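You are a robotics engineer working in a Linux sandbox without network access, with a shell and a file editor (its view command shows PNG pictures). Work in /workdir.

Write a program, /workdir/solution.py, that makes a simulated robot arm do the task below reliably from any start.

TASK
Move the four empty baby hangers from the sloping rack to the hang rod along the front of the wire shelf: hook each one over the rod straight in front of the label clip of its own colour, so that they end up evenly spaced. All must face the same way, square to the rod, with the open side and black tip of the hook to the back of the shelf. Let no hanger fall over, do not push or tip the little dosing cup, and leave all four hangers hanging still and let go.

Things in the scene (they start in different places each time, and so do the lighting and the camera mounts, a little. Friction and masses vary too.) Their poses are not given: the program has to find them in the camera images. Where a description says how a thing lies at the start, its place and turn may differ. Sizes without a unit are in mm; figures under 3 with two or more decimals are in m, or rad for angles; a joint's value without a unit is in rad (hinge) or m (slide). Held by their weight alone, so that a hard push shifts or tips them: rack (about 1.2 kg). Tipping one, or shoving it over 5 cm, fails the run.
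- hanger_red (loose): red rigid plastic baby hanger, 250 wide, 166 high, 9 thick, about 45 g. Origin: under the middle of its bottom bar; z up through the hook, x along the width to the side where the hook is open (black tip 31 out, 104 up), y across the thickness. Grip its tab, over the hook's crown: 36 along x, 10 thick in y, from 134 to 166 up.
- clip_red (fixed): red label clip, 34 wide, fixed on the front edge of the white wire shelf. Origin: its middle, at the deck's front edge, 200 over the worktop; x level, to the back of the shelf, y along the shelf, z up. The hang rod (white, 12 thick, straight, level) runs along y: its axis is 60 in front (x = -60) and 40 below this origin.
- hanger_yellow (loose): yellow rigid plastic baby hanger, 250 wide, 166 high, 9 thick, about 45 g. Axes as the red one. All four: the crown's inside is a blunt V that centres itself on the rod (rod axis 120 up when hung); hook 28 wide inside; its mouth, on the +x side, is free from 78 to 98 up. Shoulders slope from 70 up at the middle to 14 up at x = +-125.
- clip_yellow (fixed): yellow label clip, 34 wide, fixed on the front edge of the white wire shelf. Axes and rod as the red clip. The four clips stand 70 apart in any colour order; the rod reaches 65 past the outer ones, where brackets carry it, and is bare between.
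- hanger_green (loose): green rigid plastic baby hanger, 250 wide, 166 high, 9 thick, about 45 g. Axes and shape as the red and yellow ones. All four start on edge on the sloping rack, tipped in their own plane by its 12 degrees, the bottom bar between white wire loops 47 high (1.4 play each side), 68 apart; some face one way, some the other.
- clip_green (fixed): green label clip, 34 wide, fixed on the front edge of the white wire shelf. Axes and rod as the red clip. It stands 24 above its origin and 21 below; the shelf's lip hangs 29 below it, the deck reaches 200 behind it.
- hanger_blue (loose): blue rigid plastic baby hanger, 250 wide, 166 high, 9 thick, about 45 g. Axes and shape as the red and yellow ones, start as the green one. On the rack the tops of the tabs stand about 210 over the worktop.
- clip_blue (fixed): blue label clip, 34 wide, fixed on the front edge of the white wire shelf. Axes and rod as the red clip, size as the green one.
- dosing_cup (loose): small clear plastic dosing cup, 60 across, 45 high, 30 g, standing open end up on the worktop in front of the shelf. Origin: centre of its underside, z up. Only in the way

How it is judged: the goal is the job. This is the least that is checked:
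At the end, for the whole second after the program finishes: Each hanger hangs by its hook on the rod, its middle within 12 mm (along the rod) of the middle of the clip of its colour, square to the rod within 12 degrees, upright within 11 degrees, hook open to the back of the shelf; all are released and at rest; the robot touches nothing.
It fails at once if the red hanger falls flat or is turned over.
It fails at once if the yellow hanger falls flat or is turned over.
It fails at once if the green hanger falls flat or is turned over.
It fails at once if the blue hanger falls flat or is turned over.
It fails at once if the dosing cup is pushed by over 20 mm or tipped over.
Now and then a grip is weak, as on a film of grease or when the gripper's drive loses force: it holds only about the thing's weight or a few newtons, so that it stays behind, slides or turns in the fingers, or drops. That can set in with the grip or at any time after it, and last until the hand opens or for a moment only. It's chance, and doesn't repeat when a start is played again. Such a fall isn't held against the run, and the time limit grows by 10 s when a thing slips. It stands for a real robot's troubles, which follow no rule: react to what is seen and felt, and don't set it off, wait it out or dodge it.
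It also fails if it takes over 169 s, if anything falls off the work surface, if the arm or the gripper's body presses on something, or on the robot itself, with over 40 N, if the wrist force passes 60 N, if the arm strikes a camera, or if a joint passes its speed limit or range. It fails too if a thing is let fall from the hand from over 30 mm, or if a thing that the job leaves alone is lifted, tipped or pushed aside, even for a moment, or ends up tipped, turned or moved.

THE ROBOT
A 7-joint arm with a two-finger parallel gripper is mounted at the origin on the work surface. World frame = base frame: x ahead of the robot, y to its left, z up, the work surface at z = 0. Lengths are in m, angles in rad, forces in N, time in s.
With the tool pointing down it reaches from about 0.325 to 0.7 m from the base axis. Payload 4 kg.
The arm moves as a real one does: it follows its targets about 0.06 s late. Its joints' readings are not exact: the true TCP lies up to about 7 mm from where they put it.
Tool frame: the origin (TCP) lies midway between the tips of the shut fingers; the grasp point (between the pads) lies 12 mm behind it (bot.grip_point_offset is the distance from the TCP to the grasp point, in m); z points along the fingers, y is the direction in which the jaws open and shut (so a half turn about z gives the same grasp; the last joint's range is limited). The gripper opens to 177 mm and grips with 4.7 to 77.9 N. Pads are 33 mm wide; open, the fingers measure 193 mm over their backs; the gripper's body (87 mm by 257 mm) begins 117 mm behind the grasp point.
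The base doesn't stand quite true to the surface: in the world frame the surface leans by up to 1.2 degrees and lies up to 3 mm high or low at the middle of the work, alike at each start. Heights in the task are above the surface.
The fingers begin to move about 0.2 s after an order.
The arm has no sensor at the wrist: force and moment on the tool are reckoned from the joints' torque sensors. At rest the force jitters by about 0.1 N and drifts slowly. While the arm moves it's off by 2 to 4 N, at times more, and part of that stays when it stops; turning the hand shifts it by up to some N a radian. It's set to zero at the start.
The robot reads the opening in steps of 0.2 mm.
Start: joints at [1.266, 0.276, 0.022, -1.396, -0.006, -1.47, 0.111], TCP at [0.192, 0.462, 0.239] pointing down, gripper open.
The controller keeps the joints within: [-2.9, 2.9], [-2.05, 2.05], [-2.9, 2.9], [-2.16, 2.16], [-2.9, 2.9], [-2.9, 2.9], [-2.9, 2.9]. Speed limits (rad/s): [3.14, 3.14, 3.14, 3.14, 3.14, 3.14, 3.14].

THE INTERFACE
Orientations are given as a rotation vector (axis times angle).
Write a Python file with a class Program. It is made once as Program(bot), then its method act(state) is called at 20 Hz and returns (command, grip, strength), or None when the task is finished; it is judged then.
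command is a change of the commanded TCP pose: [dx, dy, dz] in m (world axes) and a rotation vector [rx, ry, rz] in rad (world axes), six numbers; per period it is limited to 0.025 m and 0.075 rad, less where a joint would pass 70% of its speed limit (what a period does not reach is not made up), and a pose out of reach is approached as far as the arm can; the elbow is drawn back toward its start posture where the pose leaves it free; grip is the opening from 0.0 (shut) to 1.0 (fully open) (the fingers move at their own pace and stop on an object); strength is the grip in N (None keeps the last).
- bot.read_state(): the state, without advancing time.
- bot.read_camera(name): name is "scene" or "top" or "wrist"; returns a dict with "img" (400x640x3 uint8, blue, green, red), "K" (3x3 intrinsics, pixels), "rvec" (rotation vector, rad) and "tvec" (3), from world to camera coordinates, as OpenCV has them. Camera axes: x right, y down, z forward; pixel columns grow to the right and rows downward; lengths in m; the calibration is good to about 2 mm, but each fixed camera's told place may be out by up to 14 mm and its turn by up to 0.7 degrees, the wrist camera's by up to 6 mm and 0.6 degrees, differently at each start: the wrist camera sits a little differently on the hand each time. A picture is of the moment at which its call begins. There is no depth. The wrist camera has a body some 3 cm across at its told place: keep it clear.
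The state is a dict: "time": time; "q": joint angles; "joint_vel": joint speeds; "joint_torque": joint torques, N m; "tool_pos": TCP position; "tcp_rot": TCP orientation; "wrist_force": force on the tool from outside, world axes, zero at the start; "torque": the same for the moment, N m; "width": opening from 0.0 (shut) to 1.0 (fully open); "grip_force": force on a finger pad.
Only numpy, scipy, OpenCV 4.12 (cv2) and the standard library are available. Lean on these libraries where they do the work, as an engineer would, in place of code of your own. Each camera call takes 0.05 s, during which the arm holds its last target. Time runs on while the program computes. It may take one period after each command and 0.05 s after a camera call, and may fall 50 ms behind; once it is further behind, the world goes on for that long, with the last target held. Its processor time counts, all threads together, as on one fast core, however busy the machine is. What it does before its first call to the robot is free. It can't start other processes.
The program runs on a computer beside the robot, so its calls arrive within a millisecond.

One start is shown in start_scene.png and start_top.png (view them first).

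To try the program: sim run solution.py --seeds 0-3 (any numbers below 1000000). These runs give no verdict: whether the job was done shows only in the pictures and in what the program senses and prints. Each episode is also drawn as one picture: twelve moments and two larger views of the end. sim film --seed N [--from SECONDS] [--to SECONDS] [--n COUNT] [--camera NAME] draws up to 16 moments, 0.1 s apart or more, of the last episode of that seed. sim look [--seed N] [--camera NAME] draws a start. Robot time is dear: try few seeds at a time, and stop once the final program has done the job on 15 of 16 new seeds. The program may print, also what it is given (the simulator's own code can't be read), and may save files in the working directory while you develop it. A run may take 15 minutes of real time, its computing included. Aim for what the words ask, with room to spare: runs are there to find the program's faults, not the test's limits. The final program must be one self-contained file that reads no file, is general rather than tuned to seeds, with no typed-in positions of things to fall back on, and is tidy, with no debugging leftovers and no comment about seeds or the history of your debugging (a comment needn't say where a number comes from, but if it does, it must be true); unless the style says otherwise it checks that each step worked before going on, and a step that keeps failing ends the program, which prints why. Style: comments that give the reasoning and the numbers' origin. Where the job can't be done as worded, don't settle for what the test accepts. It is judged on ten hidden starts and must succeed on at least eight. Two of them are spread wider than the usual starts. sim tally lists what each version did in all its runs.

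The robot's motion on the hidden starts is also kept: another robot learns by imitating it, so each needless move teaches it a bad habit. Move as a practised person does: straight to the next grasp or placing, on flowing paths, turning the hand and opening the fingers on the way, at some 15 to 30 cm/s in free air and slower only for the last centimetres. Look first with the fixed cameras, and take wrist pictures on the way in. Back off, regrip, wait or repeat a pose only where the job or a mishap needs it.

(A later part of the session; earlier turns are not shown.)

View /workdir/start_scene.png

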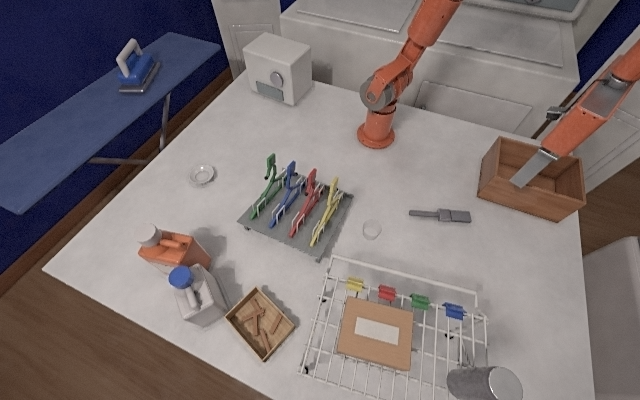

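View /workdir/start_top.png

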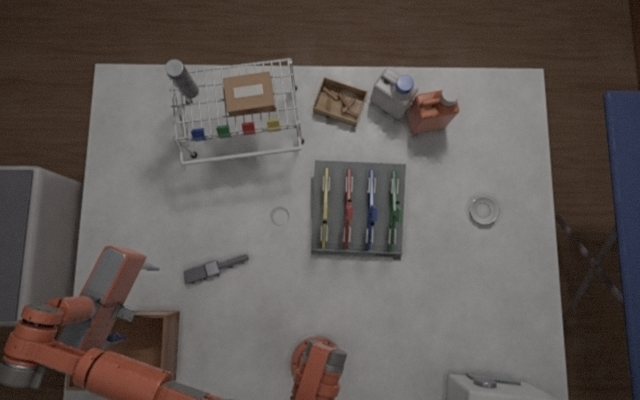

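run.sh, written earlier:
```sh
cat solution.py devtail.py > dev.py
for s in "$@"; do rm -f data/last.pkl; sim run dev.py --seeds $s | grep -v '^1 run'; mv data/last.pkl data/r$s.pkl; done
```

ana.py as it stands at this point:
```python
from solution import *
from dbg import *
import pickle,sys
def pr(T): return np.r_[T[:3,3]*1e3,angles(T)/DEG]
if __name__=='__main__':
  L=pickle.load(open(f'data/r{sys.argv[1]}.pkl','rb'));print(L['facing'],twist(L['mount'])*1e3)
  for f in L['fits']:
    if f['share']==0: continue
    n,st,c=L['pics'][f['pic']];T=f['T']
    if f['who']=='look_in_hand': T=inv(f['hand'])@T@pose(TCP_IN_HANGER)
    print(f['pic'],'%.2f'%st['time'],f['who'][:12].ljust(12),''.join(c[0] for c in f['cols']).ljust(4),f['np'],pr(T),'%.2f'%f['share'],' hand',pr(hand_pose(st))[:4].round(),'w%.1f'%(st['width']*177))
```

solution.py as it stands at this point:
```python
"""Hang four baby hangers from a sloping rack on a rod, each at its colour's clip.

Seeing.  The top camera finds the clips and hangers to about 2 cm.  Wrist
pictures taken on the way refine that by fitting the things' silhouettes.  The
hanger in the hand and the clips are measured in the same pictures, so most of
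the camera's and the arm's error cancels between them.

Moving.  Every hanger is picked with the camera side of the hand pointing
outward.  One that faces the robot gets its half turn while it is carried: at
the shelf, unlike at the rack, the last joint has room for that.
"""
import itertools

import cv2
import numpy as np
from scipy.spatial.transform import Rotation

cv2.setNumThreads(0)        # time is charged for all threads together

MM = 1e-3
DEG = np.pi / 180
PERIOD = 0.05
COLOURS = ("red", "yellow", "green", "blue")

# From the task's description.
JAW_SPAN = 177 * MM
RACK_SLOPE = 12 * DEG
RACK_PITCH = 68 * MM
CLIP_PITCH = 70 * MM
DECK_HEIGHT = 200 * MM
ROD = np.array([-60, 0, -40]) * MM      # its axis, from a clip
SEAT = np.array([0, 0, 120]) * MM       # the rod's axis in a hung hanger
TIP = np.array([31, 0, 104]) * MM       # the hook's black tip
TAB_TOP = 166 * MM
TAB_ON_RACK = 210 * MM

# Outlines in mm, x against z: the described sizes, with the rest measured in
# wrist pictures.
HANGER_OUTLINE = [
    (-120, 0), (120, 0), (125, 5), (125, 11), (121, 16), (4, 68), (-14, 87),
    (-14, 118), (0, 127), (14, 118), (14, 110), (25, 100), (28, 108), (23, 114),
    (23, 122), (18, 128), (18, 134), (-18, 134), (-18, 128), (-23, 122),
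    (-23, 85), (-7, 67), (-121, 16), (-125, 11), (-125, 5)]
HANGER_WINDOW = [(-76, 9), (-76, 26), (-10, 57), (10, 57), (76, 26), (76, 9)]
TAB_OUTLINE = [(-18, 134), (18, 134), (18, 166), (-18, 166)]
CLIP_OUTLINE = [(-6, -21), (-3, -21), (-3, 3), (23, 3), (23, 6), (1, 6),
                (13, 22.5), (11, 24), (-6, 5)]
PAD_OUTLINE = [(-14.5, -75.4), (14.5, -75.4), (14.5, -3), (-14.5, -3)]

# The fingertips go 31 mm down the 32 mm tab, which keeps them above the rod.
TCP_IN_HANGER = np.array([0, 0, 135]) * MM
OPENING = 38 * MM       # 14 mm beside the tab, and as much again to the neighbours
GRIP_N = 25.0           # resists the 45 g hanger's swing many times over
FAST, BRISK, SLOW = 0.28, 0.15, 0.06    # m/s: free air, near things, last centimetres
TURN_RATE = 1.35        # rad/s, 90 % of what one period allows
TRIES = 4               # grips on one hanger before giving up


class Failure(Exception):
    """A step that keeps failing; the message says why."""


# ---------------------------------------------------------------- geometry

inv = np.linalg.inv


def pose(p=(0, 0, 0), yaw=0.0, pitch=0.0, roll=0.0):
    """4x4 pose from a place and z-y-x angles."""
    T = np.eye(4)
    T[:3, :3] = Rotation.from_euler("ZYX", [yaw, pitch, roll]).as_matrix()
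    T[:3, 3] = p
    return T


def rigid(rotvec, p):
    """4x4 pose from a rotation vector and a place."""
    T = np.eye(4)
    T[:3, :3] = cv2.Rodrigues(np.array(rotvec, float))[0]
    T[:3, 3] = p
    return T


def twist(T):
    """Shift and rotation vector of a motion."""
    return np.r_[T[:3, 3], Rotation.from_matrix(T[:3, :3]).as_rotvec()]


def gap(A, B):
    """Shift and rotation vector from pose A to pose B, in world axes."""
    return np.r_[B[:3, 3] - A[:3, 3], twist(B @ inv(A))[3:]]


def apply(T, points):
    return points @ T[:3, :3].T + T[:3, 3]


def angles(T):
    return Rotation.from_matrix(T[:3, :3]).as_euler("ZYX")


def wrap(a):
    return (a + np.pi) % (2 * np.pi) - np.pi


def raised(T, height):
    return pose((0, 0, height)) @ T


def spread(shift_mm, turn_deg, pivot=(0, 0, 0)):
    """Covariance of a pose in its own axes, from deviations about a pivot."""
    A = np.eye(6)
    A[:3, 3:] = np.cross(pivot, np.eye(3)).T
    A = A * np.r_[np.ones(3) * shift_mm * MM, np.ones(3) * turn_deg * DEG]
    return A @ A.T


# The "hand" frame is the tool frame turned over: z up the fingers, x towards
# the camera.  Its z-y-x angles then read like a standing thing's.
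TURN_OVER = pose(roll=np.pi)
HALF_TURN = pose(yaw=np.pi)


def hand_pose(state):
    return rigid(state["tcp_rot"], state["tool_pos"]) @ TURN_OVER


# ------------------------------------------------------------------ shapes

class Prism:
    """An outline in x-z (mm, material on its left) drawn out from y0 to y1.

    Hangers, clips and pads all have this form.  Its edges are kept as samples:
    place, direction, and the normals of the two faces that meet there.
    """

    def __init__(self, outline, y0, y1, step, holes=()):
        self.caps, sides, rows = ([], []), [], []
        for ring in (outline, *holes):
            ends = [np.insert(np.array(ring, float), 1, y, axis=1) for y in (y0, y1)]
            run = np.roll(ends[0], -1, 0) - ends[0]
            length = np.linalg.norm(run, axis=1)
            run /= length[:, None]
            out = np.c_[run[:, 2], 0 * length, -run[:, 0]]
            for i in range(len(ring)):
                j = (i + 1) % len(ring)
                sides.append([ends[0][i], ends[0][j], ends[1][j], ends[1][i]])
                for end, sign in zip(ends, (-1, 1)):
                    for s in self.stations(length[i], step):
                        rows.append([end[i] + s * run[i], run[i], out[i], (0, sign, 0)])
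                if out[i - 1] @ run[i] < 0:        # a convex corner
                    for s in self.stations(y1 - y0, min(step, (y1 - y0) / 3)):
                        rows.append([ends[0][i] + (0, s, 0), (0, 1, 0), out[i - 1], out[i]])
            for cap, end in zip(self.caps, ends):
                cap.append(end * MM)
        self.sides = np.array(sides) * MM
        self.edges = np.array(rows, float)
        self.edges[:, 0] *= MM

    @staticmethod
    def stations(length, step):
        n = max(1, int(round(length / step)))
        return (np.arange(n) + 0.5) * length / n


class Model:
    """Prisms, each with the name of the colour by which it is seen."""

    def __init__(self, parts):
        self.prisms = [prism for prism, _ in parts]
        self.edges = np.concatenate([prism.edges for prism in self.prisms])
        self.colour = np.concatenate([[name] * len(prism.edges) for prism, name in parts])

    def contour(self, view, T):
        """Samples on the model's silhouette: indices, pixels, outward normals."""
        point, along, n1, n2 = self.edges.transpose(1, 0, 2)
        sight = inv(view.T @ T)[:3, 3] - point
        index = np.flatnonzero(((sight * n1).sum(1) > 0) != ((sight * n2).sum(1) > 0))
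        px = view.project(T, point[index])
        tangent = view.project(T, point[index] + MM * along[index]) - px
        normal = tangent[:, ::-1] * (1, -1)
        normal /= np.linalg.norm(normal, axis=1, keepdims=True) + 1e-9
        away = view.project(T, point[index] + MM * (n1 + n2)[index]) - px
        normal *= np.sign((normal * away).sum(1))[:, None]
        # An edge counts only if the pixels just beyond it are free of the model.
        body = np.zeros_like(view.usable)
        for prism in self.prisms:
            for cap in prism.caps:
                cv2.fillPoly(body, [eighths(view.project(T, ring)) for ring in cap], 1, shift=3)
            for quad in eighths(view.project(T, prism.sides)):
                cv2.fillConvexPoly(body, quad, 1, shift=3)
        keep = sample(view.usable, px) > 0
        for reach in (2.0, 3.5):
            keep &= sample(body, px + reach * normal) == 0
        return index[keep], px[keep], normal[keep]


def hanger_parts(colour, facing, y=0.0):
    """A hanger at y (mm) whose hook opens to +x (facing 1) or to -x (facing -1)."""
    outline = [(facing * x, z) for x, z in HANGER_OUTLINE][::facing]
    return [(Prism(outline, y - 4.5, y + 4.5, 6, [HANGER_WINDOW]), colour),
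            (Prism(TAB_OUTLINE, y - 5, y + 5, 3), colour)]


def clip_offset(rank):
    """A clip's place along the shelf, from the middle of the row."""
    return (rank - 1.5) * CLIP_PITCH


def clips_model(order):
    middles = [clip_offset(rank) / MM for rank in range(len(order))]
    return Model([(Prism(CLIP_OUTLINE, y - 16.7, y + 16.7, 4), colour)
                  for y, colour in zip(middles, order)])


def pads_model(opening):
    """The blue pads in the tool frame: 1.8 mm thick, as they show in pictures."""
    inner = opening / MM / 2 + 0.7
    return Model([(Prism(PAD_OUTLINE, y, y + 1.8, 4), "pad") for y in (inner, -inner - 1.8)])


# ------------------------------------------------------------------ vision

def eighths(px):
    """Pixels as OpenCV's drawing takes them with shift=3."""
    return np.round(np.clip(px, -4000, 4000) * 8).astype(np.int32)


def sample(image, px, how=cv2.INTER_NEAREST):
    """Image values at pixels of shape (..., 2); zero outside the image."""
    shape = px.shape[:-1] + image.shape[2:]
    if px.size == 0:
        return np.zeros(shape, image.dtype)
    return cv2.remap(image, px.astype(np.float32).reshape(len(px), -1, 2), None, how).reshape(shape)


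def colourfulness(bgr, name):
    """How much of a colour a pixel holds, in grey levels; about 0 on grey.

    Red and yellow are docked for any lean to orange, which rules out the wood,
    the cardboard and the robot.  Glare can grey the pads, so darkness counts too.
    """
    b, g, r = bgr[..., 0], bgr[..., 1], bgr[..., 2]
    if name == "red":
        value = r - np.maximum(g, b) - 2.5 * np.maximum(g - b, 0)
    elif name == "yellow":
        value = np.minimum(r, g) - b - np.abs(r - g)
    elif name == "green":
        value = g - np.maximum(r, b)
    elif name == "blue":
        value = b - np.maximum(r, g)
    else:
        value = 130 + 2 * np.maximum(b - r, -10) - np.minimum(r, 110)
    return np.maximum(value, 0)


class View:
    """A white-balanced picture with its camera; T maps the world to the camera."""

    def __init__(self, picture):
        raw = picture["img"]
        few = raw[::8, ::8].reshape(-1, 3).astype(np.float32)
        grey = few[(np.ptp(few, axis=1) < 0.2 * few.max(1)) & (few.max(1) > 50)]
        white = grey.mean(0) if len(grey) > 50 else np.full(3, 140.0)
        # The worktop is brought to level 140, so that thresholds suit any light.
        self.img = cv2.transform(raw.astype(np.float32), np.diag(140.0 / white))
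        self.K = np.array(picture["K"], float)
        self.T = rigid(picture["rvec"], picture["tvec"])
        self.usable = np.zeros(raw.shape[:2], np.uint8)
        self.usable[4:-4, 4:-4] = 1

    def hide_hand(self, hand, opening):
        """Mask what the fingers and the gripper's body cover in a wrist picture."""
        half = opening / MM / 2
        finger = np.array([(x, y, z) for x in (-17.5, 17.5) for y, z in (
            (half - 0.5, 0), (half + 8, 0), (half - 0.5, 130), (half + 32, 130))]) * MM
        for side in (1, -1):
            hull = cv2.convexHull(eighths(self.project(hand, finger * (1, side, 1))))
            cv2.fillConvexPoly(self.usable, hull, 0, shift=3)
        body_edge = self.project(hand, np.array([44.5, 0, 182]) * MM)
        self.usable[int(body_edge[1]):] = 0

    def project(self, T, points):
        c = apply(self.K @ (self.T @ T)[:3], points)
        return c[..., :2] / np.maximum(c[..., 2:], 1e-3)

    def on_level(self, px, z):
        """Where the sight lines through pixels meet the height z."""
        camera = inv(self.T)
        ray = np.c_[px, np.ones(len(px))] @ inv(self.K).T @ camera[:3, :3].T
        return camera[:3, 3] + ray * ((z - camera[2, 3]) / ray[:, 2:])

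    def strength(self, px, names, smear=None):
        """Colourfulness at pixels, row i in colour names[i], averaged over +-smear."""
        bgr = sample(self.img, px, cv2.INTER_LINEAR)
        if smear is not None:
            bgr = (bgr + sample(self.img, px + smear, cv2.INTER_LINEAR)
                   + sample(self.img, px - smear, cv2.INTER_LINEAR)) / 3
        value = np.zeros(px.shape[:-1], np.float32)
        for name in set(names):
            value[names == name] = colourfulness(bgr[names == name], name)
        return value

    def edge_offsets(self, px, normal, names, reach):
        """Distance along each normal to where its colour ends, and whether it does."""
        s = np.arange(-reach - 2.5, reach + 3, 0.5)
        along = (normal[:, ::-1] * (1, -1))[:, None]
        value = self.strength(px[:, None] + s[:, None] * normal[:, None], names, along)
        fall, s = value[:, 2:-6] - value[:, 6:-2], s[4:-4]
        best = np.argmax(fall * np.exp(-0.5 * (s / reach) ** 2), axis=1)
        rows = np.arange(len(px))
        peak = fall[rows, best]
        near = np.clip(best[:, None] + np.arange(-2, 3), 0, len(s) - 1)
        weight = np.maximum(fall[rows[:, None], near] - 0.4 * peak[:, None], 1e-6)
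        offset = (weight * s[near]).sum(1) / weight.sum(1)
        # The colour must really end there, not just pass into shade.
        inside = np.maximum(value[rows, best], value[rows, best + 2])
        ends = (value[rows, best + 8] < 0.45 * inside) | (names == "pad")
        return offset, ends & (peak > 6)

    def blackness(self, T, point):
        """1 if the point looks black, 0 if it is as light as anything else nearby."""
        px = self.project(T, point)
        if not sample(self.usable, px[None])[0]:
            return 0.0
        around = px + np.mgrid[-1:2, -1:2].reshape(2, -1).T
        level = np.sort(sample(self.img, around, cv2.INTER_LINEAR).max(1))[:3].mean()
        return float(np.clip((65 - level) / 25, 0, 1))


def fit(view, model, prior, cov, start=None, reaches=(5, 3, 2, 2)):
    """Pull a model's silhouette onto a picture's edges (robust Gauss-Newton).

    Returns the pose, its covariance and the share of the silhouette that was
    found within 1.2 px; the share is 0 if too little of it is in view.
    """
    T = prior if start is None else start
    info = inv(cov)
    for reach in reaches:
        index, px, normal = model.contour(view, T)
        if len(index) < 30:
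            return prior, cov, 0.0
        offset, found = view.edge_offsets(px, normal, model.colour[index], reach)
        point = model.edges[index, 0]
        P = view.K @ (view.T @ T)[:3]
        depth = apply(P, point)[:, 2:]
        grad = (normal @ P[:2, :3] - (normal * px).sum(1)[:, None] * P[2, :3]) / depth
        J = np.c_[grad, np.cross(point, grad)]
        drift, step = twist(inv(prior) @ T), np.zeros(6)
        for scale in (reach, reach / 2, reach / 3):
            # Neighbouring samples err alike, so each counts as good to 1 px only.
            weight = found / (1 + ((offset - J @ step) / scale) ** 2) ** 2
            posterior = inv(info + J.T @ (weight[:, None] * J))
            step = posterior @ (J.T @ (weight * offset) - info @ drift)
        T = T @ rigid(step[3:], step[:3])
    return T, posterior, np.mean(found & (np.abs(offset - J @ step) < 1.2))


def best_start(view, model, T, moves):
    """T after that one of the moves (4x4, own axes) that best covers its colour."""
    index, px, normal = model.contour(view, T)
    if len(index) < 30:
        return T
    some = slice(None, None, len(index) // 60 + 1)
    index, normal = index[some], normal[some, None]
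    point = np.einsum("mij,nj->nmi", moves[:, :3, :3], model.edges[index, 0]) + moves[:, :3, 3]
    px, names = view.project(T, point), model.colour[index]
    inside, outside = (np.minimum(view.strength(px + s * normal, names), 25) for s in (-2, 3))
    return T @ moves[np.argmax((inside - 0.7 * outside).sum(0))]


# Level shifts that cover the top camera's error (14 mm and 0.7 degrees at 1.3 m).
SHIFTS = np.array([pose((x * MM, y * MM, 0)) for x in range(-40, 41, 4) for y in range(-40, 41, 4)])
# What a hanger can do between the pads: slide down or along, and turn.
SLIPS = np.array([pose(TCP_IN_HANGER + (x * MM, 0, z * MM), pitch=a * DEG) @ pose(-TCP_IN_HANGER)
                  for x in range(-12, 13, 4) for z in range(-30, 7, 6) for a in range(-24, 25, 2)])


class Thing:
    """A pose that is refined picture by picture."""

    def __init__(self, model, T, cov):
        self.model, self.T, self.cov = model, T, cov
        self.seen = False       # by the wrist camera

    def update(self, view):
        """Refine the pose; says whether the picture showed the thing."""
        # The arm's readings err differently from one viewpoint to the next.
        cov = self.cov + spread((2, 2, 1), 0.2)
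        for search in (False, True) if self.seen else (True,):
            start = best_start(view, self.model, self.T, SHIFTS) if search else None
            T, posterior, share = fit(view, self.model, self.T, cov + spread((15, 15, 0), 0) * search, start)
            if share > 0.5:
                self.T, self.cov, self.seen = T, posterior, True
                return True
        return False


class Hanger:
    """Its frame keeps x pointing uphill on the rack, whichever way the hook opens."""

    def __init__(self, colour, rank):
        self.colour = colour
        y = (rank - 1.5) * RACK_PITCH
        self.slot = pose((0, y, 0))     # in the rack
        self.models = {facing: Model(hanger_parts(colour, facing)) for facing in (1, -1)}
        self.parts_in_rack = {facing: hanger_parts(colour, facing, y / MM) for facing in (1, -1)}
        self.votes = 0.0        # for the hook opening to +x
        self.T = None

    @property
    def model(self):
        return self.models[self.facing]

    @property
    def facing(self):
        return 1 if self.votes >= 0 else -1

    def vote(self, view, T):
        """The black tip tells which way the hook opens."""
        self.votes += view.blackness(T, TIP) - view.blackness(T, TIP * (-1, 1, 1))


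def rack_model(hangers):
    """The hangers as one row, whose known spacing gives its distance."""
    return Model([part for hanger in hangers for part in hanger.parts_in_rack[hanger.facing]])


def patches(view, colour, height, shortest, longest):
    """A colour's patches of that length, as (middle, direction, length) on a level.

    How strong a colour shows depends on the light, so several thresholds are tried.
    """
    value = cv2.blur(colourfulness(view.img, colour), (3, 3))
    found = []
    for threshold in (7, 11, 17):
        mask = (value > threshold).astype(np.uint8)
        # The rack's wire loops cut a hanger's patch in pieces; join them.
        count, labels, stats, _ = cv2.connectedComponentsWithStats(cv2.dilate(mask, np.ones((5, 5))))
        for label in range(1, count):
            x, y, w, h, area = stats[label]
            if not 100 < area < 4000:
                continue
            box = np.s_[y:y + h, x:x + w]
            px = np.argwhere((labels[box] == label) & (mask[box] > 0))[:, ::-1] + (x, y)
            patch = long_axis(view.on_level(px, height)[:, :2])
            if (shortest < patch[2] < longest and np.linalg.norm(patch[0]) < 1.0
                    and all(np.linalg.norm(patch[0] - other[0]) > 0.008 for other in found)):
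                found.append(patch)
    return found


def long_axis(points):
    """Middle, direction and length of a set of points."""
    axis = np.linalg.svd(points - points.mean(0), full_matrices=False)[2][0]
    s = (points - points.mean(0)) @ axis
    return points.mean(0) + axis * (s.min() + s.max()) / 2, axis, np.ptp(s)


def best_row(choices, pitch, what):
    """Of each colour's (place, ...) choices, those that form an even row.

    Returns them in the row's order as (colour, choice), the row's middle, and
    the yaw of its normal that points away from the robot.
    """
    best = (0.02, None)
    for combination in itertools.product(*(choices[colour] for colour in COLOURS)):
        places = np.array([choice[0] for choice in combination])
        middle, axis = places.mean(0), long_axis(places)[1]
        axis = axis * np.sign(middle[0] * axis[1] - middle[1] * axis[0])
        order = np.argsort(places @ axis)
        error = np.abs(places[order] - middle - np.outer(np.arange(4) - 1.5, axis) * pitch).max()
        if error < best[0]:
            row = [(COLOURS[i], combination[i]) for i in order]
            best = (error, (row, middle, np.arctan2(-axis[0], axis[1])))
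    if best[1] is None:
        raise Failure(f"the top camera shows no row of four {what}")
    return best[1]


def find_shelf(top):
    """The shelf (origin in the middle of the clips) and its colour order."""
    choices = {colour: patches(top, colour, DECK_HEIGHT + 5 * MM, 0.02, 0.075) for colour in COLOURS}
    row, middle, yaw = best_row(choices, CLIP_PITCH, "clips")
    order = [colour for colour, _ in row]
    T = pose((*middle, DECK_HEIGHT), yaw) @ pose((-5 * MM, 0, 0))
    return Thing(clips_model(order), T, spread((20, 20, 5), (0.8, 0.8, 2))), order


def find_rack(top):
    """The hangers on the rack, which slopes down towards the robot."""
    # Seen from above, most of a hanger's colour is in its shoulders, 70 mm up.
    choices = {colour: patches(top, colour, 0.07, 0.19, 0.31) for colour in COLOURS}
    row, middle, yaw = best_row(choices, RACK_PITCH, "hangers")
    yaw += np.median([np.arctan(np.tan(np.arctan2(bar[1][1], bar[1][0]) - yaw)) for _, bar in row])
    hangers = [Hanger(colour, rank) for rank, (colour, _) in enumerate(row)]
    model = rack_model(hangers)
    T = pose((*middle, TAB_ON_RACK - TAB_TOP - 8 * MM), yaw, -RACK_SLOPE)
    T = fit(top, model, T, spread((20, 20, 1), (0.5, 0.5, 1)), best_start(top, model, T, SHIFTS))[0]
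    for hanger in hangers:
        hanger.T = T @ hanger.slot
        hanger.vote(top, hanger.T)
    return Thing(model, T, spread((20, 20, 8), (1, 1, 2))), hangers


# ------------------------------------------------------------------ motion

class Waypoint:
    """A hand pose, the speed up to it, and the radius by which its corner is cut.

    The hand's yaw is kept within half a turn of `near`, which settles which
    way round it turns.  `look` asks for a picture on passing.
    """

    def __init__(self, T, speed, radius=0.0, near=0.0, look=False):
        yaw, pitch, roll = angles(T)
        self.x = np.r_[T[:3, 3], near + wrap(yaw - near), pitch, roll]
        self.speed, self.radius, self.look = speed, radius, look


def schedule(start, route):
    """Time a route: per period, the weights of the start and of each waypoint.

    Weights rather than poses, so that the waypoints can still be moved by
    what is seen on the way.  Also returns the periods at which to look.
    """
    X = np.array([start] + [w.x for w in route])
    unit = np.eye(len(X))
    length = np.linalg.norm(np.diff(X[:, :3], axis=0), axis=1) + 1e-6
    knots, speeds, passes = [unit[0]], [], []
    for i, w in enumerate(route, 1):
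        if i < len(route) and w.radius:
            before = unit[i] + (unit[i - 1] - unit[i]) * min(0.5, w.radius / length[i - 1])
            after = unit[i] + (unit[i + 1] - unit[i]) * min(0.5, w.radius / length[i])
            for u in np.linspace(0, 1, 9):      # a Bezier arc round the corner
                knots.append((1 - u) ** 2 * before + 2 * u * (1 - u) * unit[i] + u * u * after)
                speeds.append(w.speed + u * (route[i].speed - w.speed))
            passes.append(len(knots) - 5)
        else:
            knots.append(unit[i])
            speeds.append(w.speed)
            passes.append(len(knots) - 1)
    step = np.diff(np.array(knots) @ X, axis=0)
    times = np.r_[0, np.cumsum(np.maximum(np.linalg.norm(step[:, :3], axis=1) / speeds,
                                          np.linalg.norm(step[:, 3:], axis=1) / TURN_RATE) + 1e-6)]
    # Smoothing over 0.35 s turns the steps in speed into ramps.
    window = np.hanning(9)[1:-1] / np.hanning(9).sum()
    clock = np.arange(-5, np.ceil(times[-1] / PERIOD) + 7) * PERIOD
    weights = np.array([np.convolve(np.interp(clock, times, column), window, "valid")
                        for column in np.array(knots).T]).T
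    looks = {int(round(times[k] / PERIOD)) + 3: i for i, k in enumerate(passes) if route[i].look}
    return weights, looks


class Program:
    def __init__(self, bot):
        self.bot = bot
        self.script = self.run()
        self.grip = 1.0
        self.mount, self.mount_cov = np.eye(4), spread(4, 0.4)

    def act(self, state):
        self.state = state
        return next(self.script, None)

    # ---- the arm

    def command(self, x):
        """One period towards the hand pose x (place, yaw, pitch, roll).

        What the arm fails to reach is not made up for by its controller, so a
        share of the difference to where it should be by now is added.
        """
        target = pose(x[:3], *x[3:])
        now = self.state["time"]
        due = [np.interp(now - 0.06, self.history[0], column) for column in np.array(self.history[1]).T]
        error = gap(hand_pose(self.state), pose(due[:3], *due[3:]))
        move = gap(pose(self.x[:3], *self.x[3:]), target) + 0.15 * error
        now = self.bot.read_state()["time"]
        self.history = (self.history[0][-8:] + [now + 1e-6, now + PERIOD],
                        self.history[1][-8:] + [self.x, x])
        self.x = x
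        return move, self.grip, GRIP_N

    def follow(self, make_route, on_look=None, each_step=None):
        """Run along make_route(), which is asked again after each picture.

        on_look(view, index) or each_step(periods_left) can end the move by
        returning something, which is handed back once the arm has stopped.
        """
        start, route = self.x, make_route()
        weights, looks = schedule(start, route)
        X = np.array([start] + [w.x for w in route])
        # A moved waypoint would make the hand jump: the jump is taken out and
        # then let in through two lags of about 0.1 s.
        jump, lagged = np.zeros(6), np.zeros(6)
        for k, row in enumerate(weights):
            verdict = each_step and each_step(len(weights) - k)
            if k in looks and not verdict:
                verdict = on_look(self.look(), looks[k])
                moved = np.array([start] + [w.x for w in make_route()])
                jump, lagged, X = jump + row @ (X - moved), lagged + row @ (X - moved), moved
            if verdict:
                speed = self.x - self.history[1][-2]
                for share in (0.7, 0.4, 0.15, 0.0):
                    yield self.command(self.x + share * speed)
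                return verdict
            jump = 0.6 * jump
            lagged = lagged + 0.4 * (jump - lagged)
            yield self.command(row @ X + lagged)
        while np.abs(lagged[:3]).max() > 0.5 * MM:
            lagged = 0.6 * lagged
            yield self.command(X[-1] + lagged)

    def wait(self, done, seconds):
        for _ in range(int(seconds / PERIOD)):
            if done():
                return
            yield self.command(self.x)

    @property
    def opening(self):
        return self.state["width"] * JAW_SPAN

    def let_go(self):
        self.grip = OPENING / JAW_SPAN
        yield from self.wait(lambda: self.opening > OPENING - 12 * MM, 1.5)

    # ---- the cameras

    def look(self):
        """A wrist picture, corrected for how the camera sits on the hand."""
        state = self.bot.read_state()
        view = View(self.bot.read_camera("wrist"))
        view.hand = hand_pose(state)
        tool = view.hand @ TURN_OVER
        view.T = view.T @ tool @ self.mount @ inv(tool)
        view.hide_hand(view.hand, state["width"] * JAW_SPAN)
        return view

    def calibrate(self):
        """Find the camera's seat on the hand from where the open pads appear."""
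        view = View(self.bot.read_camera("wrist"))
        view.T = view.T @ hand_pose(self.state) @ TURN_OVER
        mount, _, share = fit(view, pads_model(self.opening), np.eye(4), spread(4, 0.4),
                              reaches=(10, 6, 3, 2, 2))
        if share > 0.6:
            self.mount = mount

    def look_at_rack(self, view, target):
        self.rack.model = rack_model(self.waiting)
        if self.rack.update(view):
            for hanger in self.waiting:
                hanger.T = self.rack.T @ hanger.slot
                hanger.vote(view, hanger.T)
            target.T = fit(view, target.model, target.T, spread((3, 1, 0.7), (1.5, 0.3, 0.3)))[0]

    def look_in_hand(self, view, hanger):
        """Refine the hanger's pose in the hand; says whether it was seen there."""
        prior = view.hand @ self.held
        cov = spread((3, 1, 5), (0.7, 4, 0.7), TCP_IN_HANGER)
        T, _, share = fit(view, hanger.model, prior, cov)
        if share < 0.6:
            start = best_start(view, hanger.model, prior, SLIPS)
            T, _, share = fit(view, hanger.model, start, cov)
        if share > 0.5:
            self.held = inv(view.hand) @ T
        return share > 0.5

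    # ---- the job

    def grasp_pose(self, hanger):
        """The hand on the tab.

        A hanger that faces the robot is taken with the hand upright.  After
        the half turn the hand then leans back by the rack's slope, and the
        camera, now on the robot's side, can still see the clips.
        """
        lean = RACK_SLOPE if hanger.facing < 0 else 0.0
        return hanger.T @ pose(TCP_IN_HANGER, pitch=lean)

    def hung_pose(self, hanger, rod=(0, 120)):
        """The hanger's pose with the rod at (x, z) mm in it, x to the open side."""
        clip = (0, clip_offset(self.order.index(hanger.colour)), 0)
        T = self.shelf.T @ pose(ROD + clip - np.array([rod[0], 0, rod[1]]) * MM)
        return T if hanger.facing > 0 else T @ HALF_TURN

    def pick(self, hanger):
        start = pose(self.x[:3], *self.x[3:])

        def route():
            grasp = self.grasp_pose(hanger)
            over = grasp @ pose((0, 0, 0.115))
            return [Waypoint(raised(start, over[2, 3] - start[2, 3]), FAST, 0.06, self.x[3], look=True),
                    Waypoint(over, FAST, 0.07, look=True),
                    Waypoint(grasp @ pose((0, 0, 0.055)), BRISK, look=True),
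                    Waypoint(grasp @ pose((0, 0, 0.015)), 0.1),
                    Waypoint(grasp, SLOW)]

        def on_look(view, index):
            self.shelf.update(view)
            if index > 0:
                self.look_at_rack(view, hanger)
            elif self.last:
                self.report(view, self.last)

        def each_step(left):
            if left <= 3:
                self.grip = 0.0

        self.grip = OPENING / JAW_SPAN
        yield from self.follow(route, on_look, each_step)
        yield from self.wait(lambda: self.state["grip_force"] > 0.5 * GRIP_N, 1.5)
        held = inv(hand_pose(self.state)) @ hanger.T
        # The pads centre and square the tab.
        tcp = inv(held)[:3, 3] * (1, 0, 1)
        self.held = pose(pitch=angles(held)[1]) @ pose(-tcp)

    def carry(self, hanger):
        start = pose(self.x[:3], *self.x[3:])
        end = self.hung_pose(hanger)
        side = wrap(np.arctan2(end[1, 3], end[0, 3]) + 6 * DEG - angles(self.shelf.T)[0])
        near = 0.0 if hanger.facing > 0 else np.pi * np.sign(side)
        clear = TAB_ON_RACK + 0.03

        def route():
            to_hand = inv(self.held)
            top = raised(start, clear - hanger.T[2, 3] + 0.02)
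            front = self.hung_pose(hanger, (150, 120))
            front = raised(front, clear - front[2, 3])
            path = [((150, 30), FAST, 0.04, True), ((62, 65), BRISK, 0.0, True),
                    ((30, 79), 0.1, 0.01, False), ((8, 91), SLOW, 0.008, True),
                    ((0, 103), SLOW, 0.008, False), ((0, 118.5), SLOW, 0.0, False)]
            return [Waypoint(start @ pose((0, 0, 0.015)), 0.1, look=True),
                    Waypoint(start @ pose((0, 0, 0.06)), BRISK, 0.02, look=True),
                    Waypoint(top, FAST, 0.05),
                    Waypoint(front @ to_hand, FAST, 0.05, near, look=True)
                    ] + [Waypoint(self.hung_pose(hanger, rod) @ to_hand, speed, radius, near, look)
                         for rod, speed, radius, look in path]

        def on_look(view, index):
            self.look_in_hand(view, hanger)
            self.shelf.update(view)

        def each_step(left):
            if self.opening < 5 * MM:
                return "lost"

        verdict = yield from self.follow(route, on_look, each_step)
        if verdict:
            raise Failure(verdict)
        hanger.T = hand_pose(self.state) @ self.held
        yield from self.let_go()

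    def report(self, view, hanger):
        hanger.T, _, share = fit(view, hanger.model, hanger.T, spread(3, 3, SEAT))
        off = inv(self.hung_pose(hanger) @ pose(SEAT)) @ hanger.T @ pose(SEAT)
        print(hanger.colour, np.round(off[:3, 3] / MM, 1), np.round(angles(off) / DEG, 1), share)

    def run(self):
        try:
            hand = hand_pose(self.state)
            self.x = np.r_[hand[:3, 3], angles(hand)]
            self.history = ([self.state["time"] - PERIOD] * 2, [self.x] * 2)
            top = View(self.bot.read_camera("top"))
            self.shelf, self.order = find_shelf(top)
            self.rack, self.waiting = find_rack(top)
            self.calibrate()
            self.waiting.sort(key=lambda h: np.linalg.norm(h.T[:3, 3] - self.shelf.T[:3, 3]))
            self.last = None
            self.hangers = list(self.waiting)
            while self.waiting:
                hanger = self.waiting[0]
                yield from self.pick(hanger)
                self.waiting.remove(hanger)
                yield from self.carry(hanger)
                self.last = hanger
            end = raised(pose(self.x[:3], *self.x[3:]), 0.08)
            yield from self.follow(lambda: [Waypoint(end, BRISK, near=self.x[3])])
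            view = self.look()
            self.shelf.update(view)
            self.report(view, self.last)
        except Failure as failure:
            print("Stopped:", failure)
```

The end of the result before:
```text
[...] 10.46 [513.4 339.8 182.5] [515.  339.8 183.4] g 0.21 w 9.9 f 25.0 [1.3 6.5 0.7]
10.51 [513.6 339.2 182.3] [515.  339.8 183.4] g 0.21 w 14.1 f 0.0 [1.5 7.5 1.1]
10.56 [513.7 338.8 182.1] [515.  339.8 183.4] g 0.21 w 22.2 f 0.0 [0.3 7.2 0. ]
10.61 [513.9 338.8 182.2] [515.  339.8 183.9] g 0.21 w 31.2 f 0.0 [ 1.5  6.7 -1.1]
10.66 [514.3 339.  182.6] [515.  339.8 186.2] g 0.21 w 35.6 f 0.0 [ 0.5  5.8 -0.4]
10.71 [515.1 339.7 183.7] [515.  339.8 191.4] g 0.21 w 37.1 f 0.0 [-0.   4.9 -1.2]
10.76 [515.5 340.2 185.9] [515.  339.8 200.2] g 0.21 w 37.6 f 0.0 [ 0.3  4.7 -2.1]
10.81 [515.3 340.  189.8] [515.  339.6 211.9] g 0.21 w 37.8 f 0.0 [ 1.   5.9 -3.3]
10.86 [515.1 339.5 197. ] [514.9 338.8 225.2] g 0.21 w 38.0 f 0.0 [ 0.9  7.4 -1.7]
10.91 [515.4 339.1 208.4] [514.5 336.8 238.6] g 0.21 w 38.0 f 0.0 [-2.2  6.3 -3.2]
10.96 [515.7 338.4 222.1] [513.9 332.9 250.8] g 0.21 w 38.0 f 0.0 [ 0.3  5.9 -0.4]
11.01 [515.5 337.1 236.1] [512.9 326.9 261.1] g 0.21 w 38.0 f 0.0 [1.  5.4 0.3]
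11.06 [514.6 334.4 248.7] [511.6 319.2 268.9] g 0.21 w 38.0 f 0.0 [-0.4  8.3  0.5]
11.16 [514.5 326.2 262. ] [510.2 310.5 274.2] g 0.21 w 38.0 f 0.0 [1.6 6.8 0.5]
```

```bash
cd /workdir; python3 - <<'E'
s=open('solution.py').read()
def rep(a,b):
    global s
    assert a in s,a
    s=s.replace(a,b)
rep('''    def project(self, T, points):''','''    def hide(self, model, T):
        """Mask a model that may cover, or merge with, the one to be fitted."""
        mask = np.zeros_like(self.usable)
        for prism in model.prisms:
            hull = cv2.convexHull(eighths(self.project(T, prism.sides.reshape(-1, 3))))
            cv2.fillConvexPoly(mask, hull, 1, shift=3)
        self.usable[cv2.dilate(mask, np.ones((5, 5))) > 0] = 0

    def project(self, T, points):''')
rep("GRIP_N = 25.0           # resists the 45 g hanger's swing many times over","GRIP_N = 18.0           # ample for 45 g, yet a jammed hanger slides before 60 N is reached\nBUMP_N = 10.0           # well above the 2 to 4 N by which the force errs in motion")
rep("        self.T = None\n","        self.T = None\n        self.on_rod = False\n        self.grips = 0\n")
a=s.index('class Waypoint')
s=s[:a]+'''class Waypoint:
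    """A hand pose, the speed up to it, and the radius by which its corner is cut.

    The hand's yaw is kept within half a turn of `near`, which settles which
    way round it turns.  `look(view)` is called with a picture taken on passing.
    """

    def __init__(self, T, speed, radius=0.0, near=0.0, look=None):
        yaw, pitch, roll = angles(T)
        self.x = np.r_[T[:3, 3], near + wrap(yaw - near), pitch, roll]
        self.speed, self.radius, self.look = speed, radius, look


def schedule(start, route):
    """Time a route: per period, the weights of the start and of each waypoint.

    Weights rather than poses, so that the waypoints can still be moved by
    what is seen on the way.  Also returns the period at which each is passed.
    """
    X = np.array([start] + [w.x for w in route])
    unit = np.eye(len(X))
    length = np.linalg.norm(np.diff(X[:, :3], axis=0), axis=1) + 1e-6
    knots, speeds, passes = [unit[0]], [], []
    for i, w in enumerate(route, 1):
        if i < len(route) and w.radius:
            before = unit[i] + (unit[i - 1] - unit[i]) * min(0.5, w.radius / length[i - 1])
            after = unit[i] + (unit[i + 1] - unit[i]) * min(0.5, w.radius / length[i])
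            for u in np.linspace(0, 1, 9):      # a Bezier arc round the corner
                knots.append((1 - u) ** 2 * before + 2 * u * (1 - u) * unit[i] + u * u * after)
                speeds.append(w.speed + u * (route[i].speed - w.speed))
            passes.append(len(knots) - 5)
        else:
            knots.append(unit[i])
            speeds.append(w.speed)
            passes.append(len(knots) - 1)
    step = np.diff(np.array(knots) @ X, axis=0)
    times = np.r_[0, np.cumsum(np.maximum(np.linalg.norm(step[:, :3], axis=1) / speeds,
                                          np.linalg.norm(step[:, 3:], axis=1) / TURN_RATE) + 1e-6)]
    # Smoothing over 0.45 s, the period of the arm's own sway, turns the steps
    # in speed into ramps that do not set it off.
    window = np.hanning(13)[1:-1] / np.hanning(13).sum()
    clock = np.arange(-9, np.ceil(times[-1] / PERIOD) + 11) * PERIOD
    weights = np.array([np.convolve(np.interp(clock, times, column), window, "valid")
                        for column in np.array(knots).T]).T
    return weights, [int(round(times[k] / PERIOD)) + 5 for k in passes]


class Program:
    def __init__(self, bot):
        self.bot = bot
        self.script = self.run()
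        self.grip = 1.0
        self.mount = np.eye(4)          # correction to the wrist camera's told pose
        self.usual_force = np.zeros(3)
        self.unchecked = None           # the hanger just let go on the rod

    def act(self, state):
        self.state = state
        # The reckoned force drifts with the arm's motion, so only its quick
        # changes tell of a contact.
        self.bump = np.linalg.norm(state["wrist_force"] - self.usual_force)
        self.usual_force += 0.15 * (state["wrist_force"] - self.usual_force)
        return next(self.script, None)

    # ---- the arm

    @property
    def hand(self):
        """The commanded pose of the hand."""
        return pose(self.x[:3], *self.x[3:])

    @property
    def opening(self):
        return self.state["width"] * JAW_SPAN

    def command(self, x):
        """One period towards the hand pose x (place, yaw, pitch, roll).

        The controller does not make up for what a period fails to reach, so a
        share of the difference to where the hand should be by now is added.
        """
        times, poses = np.array(self.history).T[0], np.array(self.history).T[1:]
        due = [np.interp(self.state["time"] - 0.06, times, column) for column in poses]
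        error = gap(hand_pose(self.state), pose(due[:3], *due[3:]))
        step, before = x - self.x, self.hand
        now = self.bot.read_state()["time"]
        self.history = self.history[-8:] + [np.r_[now + 1e-6, self.x]]
        self.x = self.x + step / max(1, np.linalg.norm(step[:3]) / 0.024, np.linalg.norm(step[3:]) / 0.073)
        self.history.append(np.r_[now + PERIOD, self.x])
        return gap(before, self.hand) + 0.1 * error, self.grip, GRIP_N

    def follow(self, make_route, watch=None):
        """Run along make_route(), which is asked again after each picture.

        A waypoint's look(view), or watch(next waypoint, periods left), can end
        the move by returning a reason, which is handed back once the arm stands.
        """
        start, route = self.x, make_route()
        weights, passes = schedule(start, route)
        looks = {min(k, len(weights) - 2): w.look for k, w in zip(passes, route) if w.look}
        X = np.array([start] + [w.x for w in route])
        # A moved waypoint would make the hand jump: the jump is taken out and
        # then let in through two lags of about 0.1 s.
        jump, lagged = np.zeros(6), np.zeros(6)
        for k, row in enumerate(weights):
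            reason = watch and watch(route[min(np.searchsorted(passes, k), len(route) - 1)], len(weights) - k)
            if k in looks and not reason:
                # The picture takes this period's place.
                reason = looks[k](self.look())
                moved = np.array([start] + [w.x for w in make_route()])
                jump, lagged, X = jump + row @ (X - moved), lagged + row @ (X - moved), moved
                if not reason:
                    continue
            if reason:
                speed = self.x - self.history[-2][1:]
                for share in (0.0,) if reason == "bump" else (0.6, 0.35, 0.15, 0.0):
                    yield self.command(self.x + share * speed)
                return reason
            if k + 1 in looks:      # half of the step that the picture will cost
                row = (row + weights[k + 1]) / 2
            jump = 0.6 * jump
            lagged = lagged + 0.4 * (jump - lagged)
            yield self.command(row @ X + lagged)
        while np.abs(lagged[:3] + self.x[:3] - X[-1, :3]).max() > 0.5 * MM:
            lagged = 0.6 * lagged
            yield self.command(X[-1] + lagged)

    def move_to(self, T, speed, watch=None):
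        """A straight move, turning the short way."""
        route = [Waypoint(T, speed, near=self.x[3])]
        return (yield from self.follow(lambda: route, watch))

    def wait(self, done, seconds):
        for _ in range(int(seconds / PERIOD)):
            if done():
                return
            yield self.command(self.x)

    def let_go(self):
        self.grip = OPENING / JAW_SPAN
        yield from self.wait(lambda: self.opening > 20 * MM, 2.0)
        if self.opening <= 20 * MM:
            raise Failure("the fingers do not open")

    def feel_bump(self, *_):
        return "bump" if self.bump > BUMP_N else None

    # ---- the cameras

    def look(self):
        """A wrist picture, corrected for how the camera sits on the hand."""
        state = self.bot.read_state()
        view = View(self.bot.read_camera("wrist"))
        view.hand = hand_pose(state)
        tool = view.hand @ TURN_OVER
        view.T = view.T @ tool @ self.mount @ inv(tool)
        view.hide_hand(view.hand, state["width"] * JAW_SPAN)
        return view

    def calibrate(self):
        """Find the camera's seat on the hand from where the open pads appear."""
        view = View(self.bot.read_camera("wrist"))
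        view.T = view.T @ hand_pose(self.state) @ TURN_OVER
        mount, _, share = fit(view, pads_model(self.opening), np.eye(4), spread(4, 0.4),
                              reaches=(10, 6, 3, 2, 2))
        if share > 0.6:
            self.mount = mount

    def look_at_shelf(self, view):
        self.shelf.update(view)
        view.hide(self.shelf.model, self.shelf.T)

    def look_at_rack(self, view, target):
        """Place the row, then the target within it; says whether that was seen."""
        self.look_at_shelf(view)
        in_row = [h for h in self.hangers if h.grips == 0]
        if in_row:
            self.rack.model = rack_model(in_row)
            if self.rack.update(view):
                for hanger in in_row:
                    hanger.T = self.rack.T @ hanger.slot
                    hanger.vote(view, hanger.T)
        if not self.rack.seen:
            return False
        slot = self.rack.T @ target.slot
        if target in in_row:
            start, cov = slot, spread((3, 1, 0.7), (1.5, 0.3, 0.3))
        else:       # once handled, it may have come to rest elsewhere along its slot
            start, cov = best_start(view, target.model, slot, SHIFTS), spread((20, 2, 1), (2, 0.5, 0.5))
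        T, _, share = fit(view, target.model, slot, cov, start)
        if share > 0.55:
            target.T = T
        return share > 0.55

    def look_on_rod(self, view, hanger):
        """Place a hanger that should hang on the rod; says whether it does."""
        self.look_at_shelf(view)
        cov = spread((3, 15, 3), (4, 4, 6), SEAT)
        for search in (False, True):
            start = best_start(view, hanger.model, hanger.T, SHIFTS) if search else hanger.T
            T, _, share = fit(view, hanger.model, start, cov)
            shift = self.misplacement(hanger, T)[0]
            if share > 0.5 and abs(shift[0]) < 10 * MM and abs(shift[2]) < 10 * MM:
                hanger.T = T
                return True
        return False

    def slip(self, view, hanger):
        """How the hanger has moved between the pads since the grip, if it has.

        The camera sees it nearly edge-on, so a slide down the fingers is only
        known to some 4 mm, and the pose from the grip is kept unless the
        picture clearly says otherwise.
        """
        gripped = view.hand @ self.gripped
        cov = spread((5, 0.15, 15), (0.05, 10, 0.05), TCP_IN_HANGER)
        starts = (view.hand @ self.held, best_start(view, hanger.model, gripped, SLIPS))
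        fits = [fit(view, hanger.model, gripped, cov, start) for start in starts]
        T, _, share = fits[int(fits[1][2] > fits[0][2] + 0.05)]
        if share < 0.65:
            return None
        moved = twist(pose(-TCP_IN_HANGER) @ inv(gripped) @ T @ pose(TCP_IN_HANGER))
        if abs(moved[0]) > 4 * MM or moved[2] < -9 * MM or abs(moved[4]) > 2.5 * DEG:
            self.held, self.slipped = inv(view.hand) @ T, True
            return "slipped"
        self.held = self.gripped
        return None

    # ---- the job

    def hung_pose(self, hanger, rod=(0, 120)):
        """The hanger's pose with the rod at (x, z) mm in it, x to the open side."""
        clip = (0, clip_offset(self.order.index(hanger.colour)), 0)
        T = self.shelf.T @ pose(ROD + clip - np.array([rod[0], 0, rod[1]]) * MM)
        return T if hanger.facing > 0 else T @ HALF_TURN

    def misplacement(self, hanger, T):
        """The hook's shift, and the hanger's angles, from where it should hang."""
        off = inv(self.hung_pose(hanger) @ pose(SEAT)) @ T @ pose(SEAT)
        return off[:3, 3], angles(off)

    def shelf_yaw(self, hanger):
        """About where the hand's yaw ends at the rod.

        The half turn goes the way that leaves the last joint the most room.
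        The wrist stands 53 mm beside the arm's plane, which adds some 6 degrees.
        """
        if hanger.facing > 0:
            return 0.0
        x, y = self.hung_pose(hanger)[:2, 3]
        return np.copysign(np.pi, np.arctan2(y, x) + 6 * DEG - angles(self.shelf.T)[0])

    def check_hung(self, view):
        """Judge the hanger just let go, with room to spare to 12 mm and 11 degrees."""
        hanger, self.unchecked = self.unchecked, None
        if not self.look_on_rod(view, hanger):
            return "not seen on the rod"
        shift, turn = self.misplacement(hanger, hanger.T)
        print(f"{hanger.colour}: hangs {shift[1] / MM:+.0f} mm from its clip, {turn[0] / DEG:+.0f} deg off square")
        if abs(shift[1]) > 8 * MM or np.abs(turn).max() > 8 * DEG:
            return "hangs askew"
        self.done.append(hanger)
        return None

    def pick(self, hanger):
        """Go to the hanger's tab and grip it; returns what went wrong, if anything."""
        start, yaw = self.hand, self.x[3]
        near = self.shelf_yaw(hanger) if hanger.on_rod else 0.0
        first_trip = not self.rack.seen
        leave = self.check_hung if self.unchecked else None

        def look(view):
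            (self.look_on_rod if hanger.on_rod else self.look_at_rack)(view, hanger)

        def last_look(view):
            if not (self.look_on_rod if hanger.on_rod else self.look_at_rack)(view, hanger):
                return "not where expected"

        def route():
            # A hanger that faces the robot is taken off the rack with the hand
            # upright.  After the half turn the hand then leans back by the
            # slope, and the camera, now on the robot's side, still sees the clips.
            grasp = hanger.T @ pose(TCP_IN_HANGER, pitch=RACK_SLOPE * (hanger.facing < 0))
            over = grasp @ pose((0, 0, 0.115))
            up = Waypoint(raised(start, max(0, over[2, 3] - start[2, 3])), FAST, 0.055, yaw, leave)
            way = [up, Waypoint(over, FAST, 0.06, near, look)]
            if first_trip:      # a view from the side, which shows the hooks best
                x = 0.35 * up.x + 0.65 * way[1].x
                way.insert(1, Waypoint(pose(x[:3], *x[3:]), FAST, 0.0, x[3], look))
            return way + [Waypoint(grasp @ pose((0, 0, 0.06)), BRISK, 0.0, near, last_look),
                          Waypoint(grasp @ pose((0, 0, 0.015)), 0.1, 0.0, near),
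                          Waypoint(grasp, SLOW, 0.0, near)]

        def watch(waypoint, left):
            if left <= 4:       # the fingers start 0.2 s after the order
                self.grip = 0.0
            return self.feel_bump() if waypoint.speed < BRISK else None

        self.grip = OPENING / JAW_SPAN
        reason = yield from self.follow(route, watch)
        if reason:
            return reason
        hanger.grips += 1
        yield from self.wait(lambda: self.state["grip_force"] > 0.5 * GRIP_N, 1.0)
        if not 8 * MM < self.opening < 13 * MM:     # the tab is 10 mm thick
            return "missed the tab"
        if self.state["grip_force"] < 0.5 * GRIP_N:
            return "weak grip"
        # The pads centre and square the tab.  A picture fixes what is left of
        # those three, and is the reference for any later slip.
        view = self.look()
        seen = inv(view.hand) @ hanger.T
        held = pose(pitch=angles(seen)[1]) @ pose(-inv(seen)[:3, 3] * (1, 0, 1))
        view.hide(self.shelf.model, self.shelf.T)
        T, _, share = fit(view, hanger.model, view.hand @ held, spread((1, 1, 0.2), (1, 0.5, 1), TCP_IN_HANGER))
        self.gripped = self.held = inv(view.hand) @ T if share > 0.65 else held
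        self.slipped = False
        return None

    def carry(self, hanger, lift):
        """Take the held hanger (out of the rack, if lift) to the rod and hook it on."""
        start, near = self.hand, self.shelf_yaw(hanger)

        def look(view):
            self.look_at_shelf(view)
            self.slip(view, hanger)

        def route():
            def rod_at(x, z, speed, radius=0.0, look=None):
                return Waypoint(self.hung_pose(hanger, (x, z)) @ inv(self.held), speed, radius, near, look)

            # The rod comes in over the shoulder, midway under the tip, up the
            # middle of the hook and to just short of the crown.
            seat = [rod_at(0, 103, SLOW, 0.008), rod_at(0, 115 if self.slipped else 118.5, SLOW)]
            if hanger.on_rod:
                return [Waypoint(raised(start, 0.012), SLOW, 0.006, near)] + seat
            way = [rod_at(150, 30, FAST, 0.04, look), rod_at(62, 65, BRISK, 0.0, look),
                   rod_at(30, 79, 0.1, 0.01), rod_at(8, 91, SLOW, 0.008, look)] + seat
            if not lift:
                return way
            # Up out of the loops, then across with the bottom bar 30 mm above
            # the other hangers' tabs.
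            clear = TAB_ON_RACK + 0.03
            top = raised(start, clear + 0.02 - hanger.T[2, 3])
            return [Waypoint(start @ pose((0, 0, 0.03)), 0.1, look=lambda view: self.slip(view, hanger)),
                    Waypoint(start @ pose((0, 0, 0.06)), BRISK, 0.02),
                    Waypoint(top, FAST, 0.06),
                    rod_at(150, (DECK_HEIGHT + ROD[2] - clear) / MM, FAST, 0.06, look)] + way

        def watch(waypoint, left):
            if self.opening < 5 * MM:
                return "lost"
            return self.feel_bump() if waypoint.speed < BRISK and left > 4 else None

        return (yield from self.follow(route, watch))

    def hang(self, hanger):
        """One try at a hanger; returns what went wrong, if anything."""
        reason = yield from self.pick(hanger)
        if reason:
            return reason
        reason = yield from self.carry(hanger, not hanger.on_rod)
        if reason == "slipped":
            # Still between its loops: set it down, since a new grip holds better.
            yield from self.move_to(raised(hanger.T, 5 * MM) @ inv(self.held), SLOW, self.feel_bump)
        elif reason is None:
            hanger.T, hanger.on_rod, self.unchecked = hand_pose(self.state) @ self.held, True, hanger
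            yield from self.let_go()
        return reason

    def run(self):
        try:
            hand = hand_pose(self.state)
            self.x = np.r_[hand[:3, 3], angles(hand)]
            self.history = [np.r_[self.state["time"] - PERIOD, self.x]] * 2
            top = View(self.bot.read_camera("top"))
            self.shelf, self.order = find_shelf(top)
            self.rack, self.hangers = find_rack(top)
            self.calibrate()
            self.hangers.sort(key=lambda h: np.linalg.norm(h.T[:3, 3] - self.shelf.T[:3, 3]))
            self.done = []
            for hanger in self.hangers:
                for _ in range(TRIES):
                    reason = yield from self.hang(hanger)
                    if not reason:
                        break
                    print(f"{self.state['time']:.1f} s, {hanger.colour}: {reason}")
                    yield from self.let_go()
                    if reason == "not where expected":
                        break
            yield from self.move_to(raised(self.hand, 0.08), BRISK)
            if self.unchecked:
                self.check_hung(self.look())
        except Failure as failure:
            print("Stopped:", failure)
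'''
open('solution.py','w').write(s)
E
sed -i "s/f\['who'\]=='look_in_hand'/f['who'] in('slip','pick')/" ana.py
bash run.sh 3 2 0
```

```text
seed 3: ran (44.54 s, 0.14 s of it while the program computed)
  peaks (forces smoothed over 0.04 s; joint_speed as a share of its limit): {'wrist_N': 11.34, 'joint_speed': 0.75}
  printed:
    red: hangs +1 mm from its clip, +0 deg off square
    green: hangs +0 mm from its clip, -0 deg off square
    blue: hangs -3 mm from its clip, -0 deg off square
    38.6 s, yellow: bump
    42.0 s, yellow: not where expected
seed 3 drawn, picture: /workdir/pics/film_15_3.png
seed 2: ran (41.83 s, 0.07 s of it while the program computed)
  peaks (forces smoothed over 0.04 s; joint_speed as a share of its limit): {'wrist_N': 24.68, 'joint_speed': 0.79}
  printed:
    blue: hangs -3 mm from its clip, +0 deg off square
    19.3 s, red: bump
    22.1 s, red: not where expected
    green: hangs -0 mm from its clip, -0 deg off square
    yellow: hangs -1 mm from its clip, +0 deg off square
seed 2 drawn, picture: /workdir/pics/film_16_2.png
seed 0: ran (46.6 s, 0.1 s of it while the program computed)
  peaks (forces smoothed over 0.04 s; joint_speed as a share of its limit): {'wrist_N': 13.16, 'joint_speed': 0.79}
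  printed:
    red: hangs -0 mm from its clip, -0 deg off square
    green: hangs +0 mm from its clip, -0 deg off square
    yellow: hangs -2 mm from its clip, -0 deg off square
    40.2 s, blue: bump
    44.0 s, blue: not where expected
seed 0 drawn, picture: /workdir/pics/film_17_0.png
```

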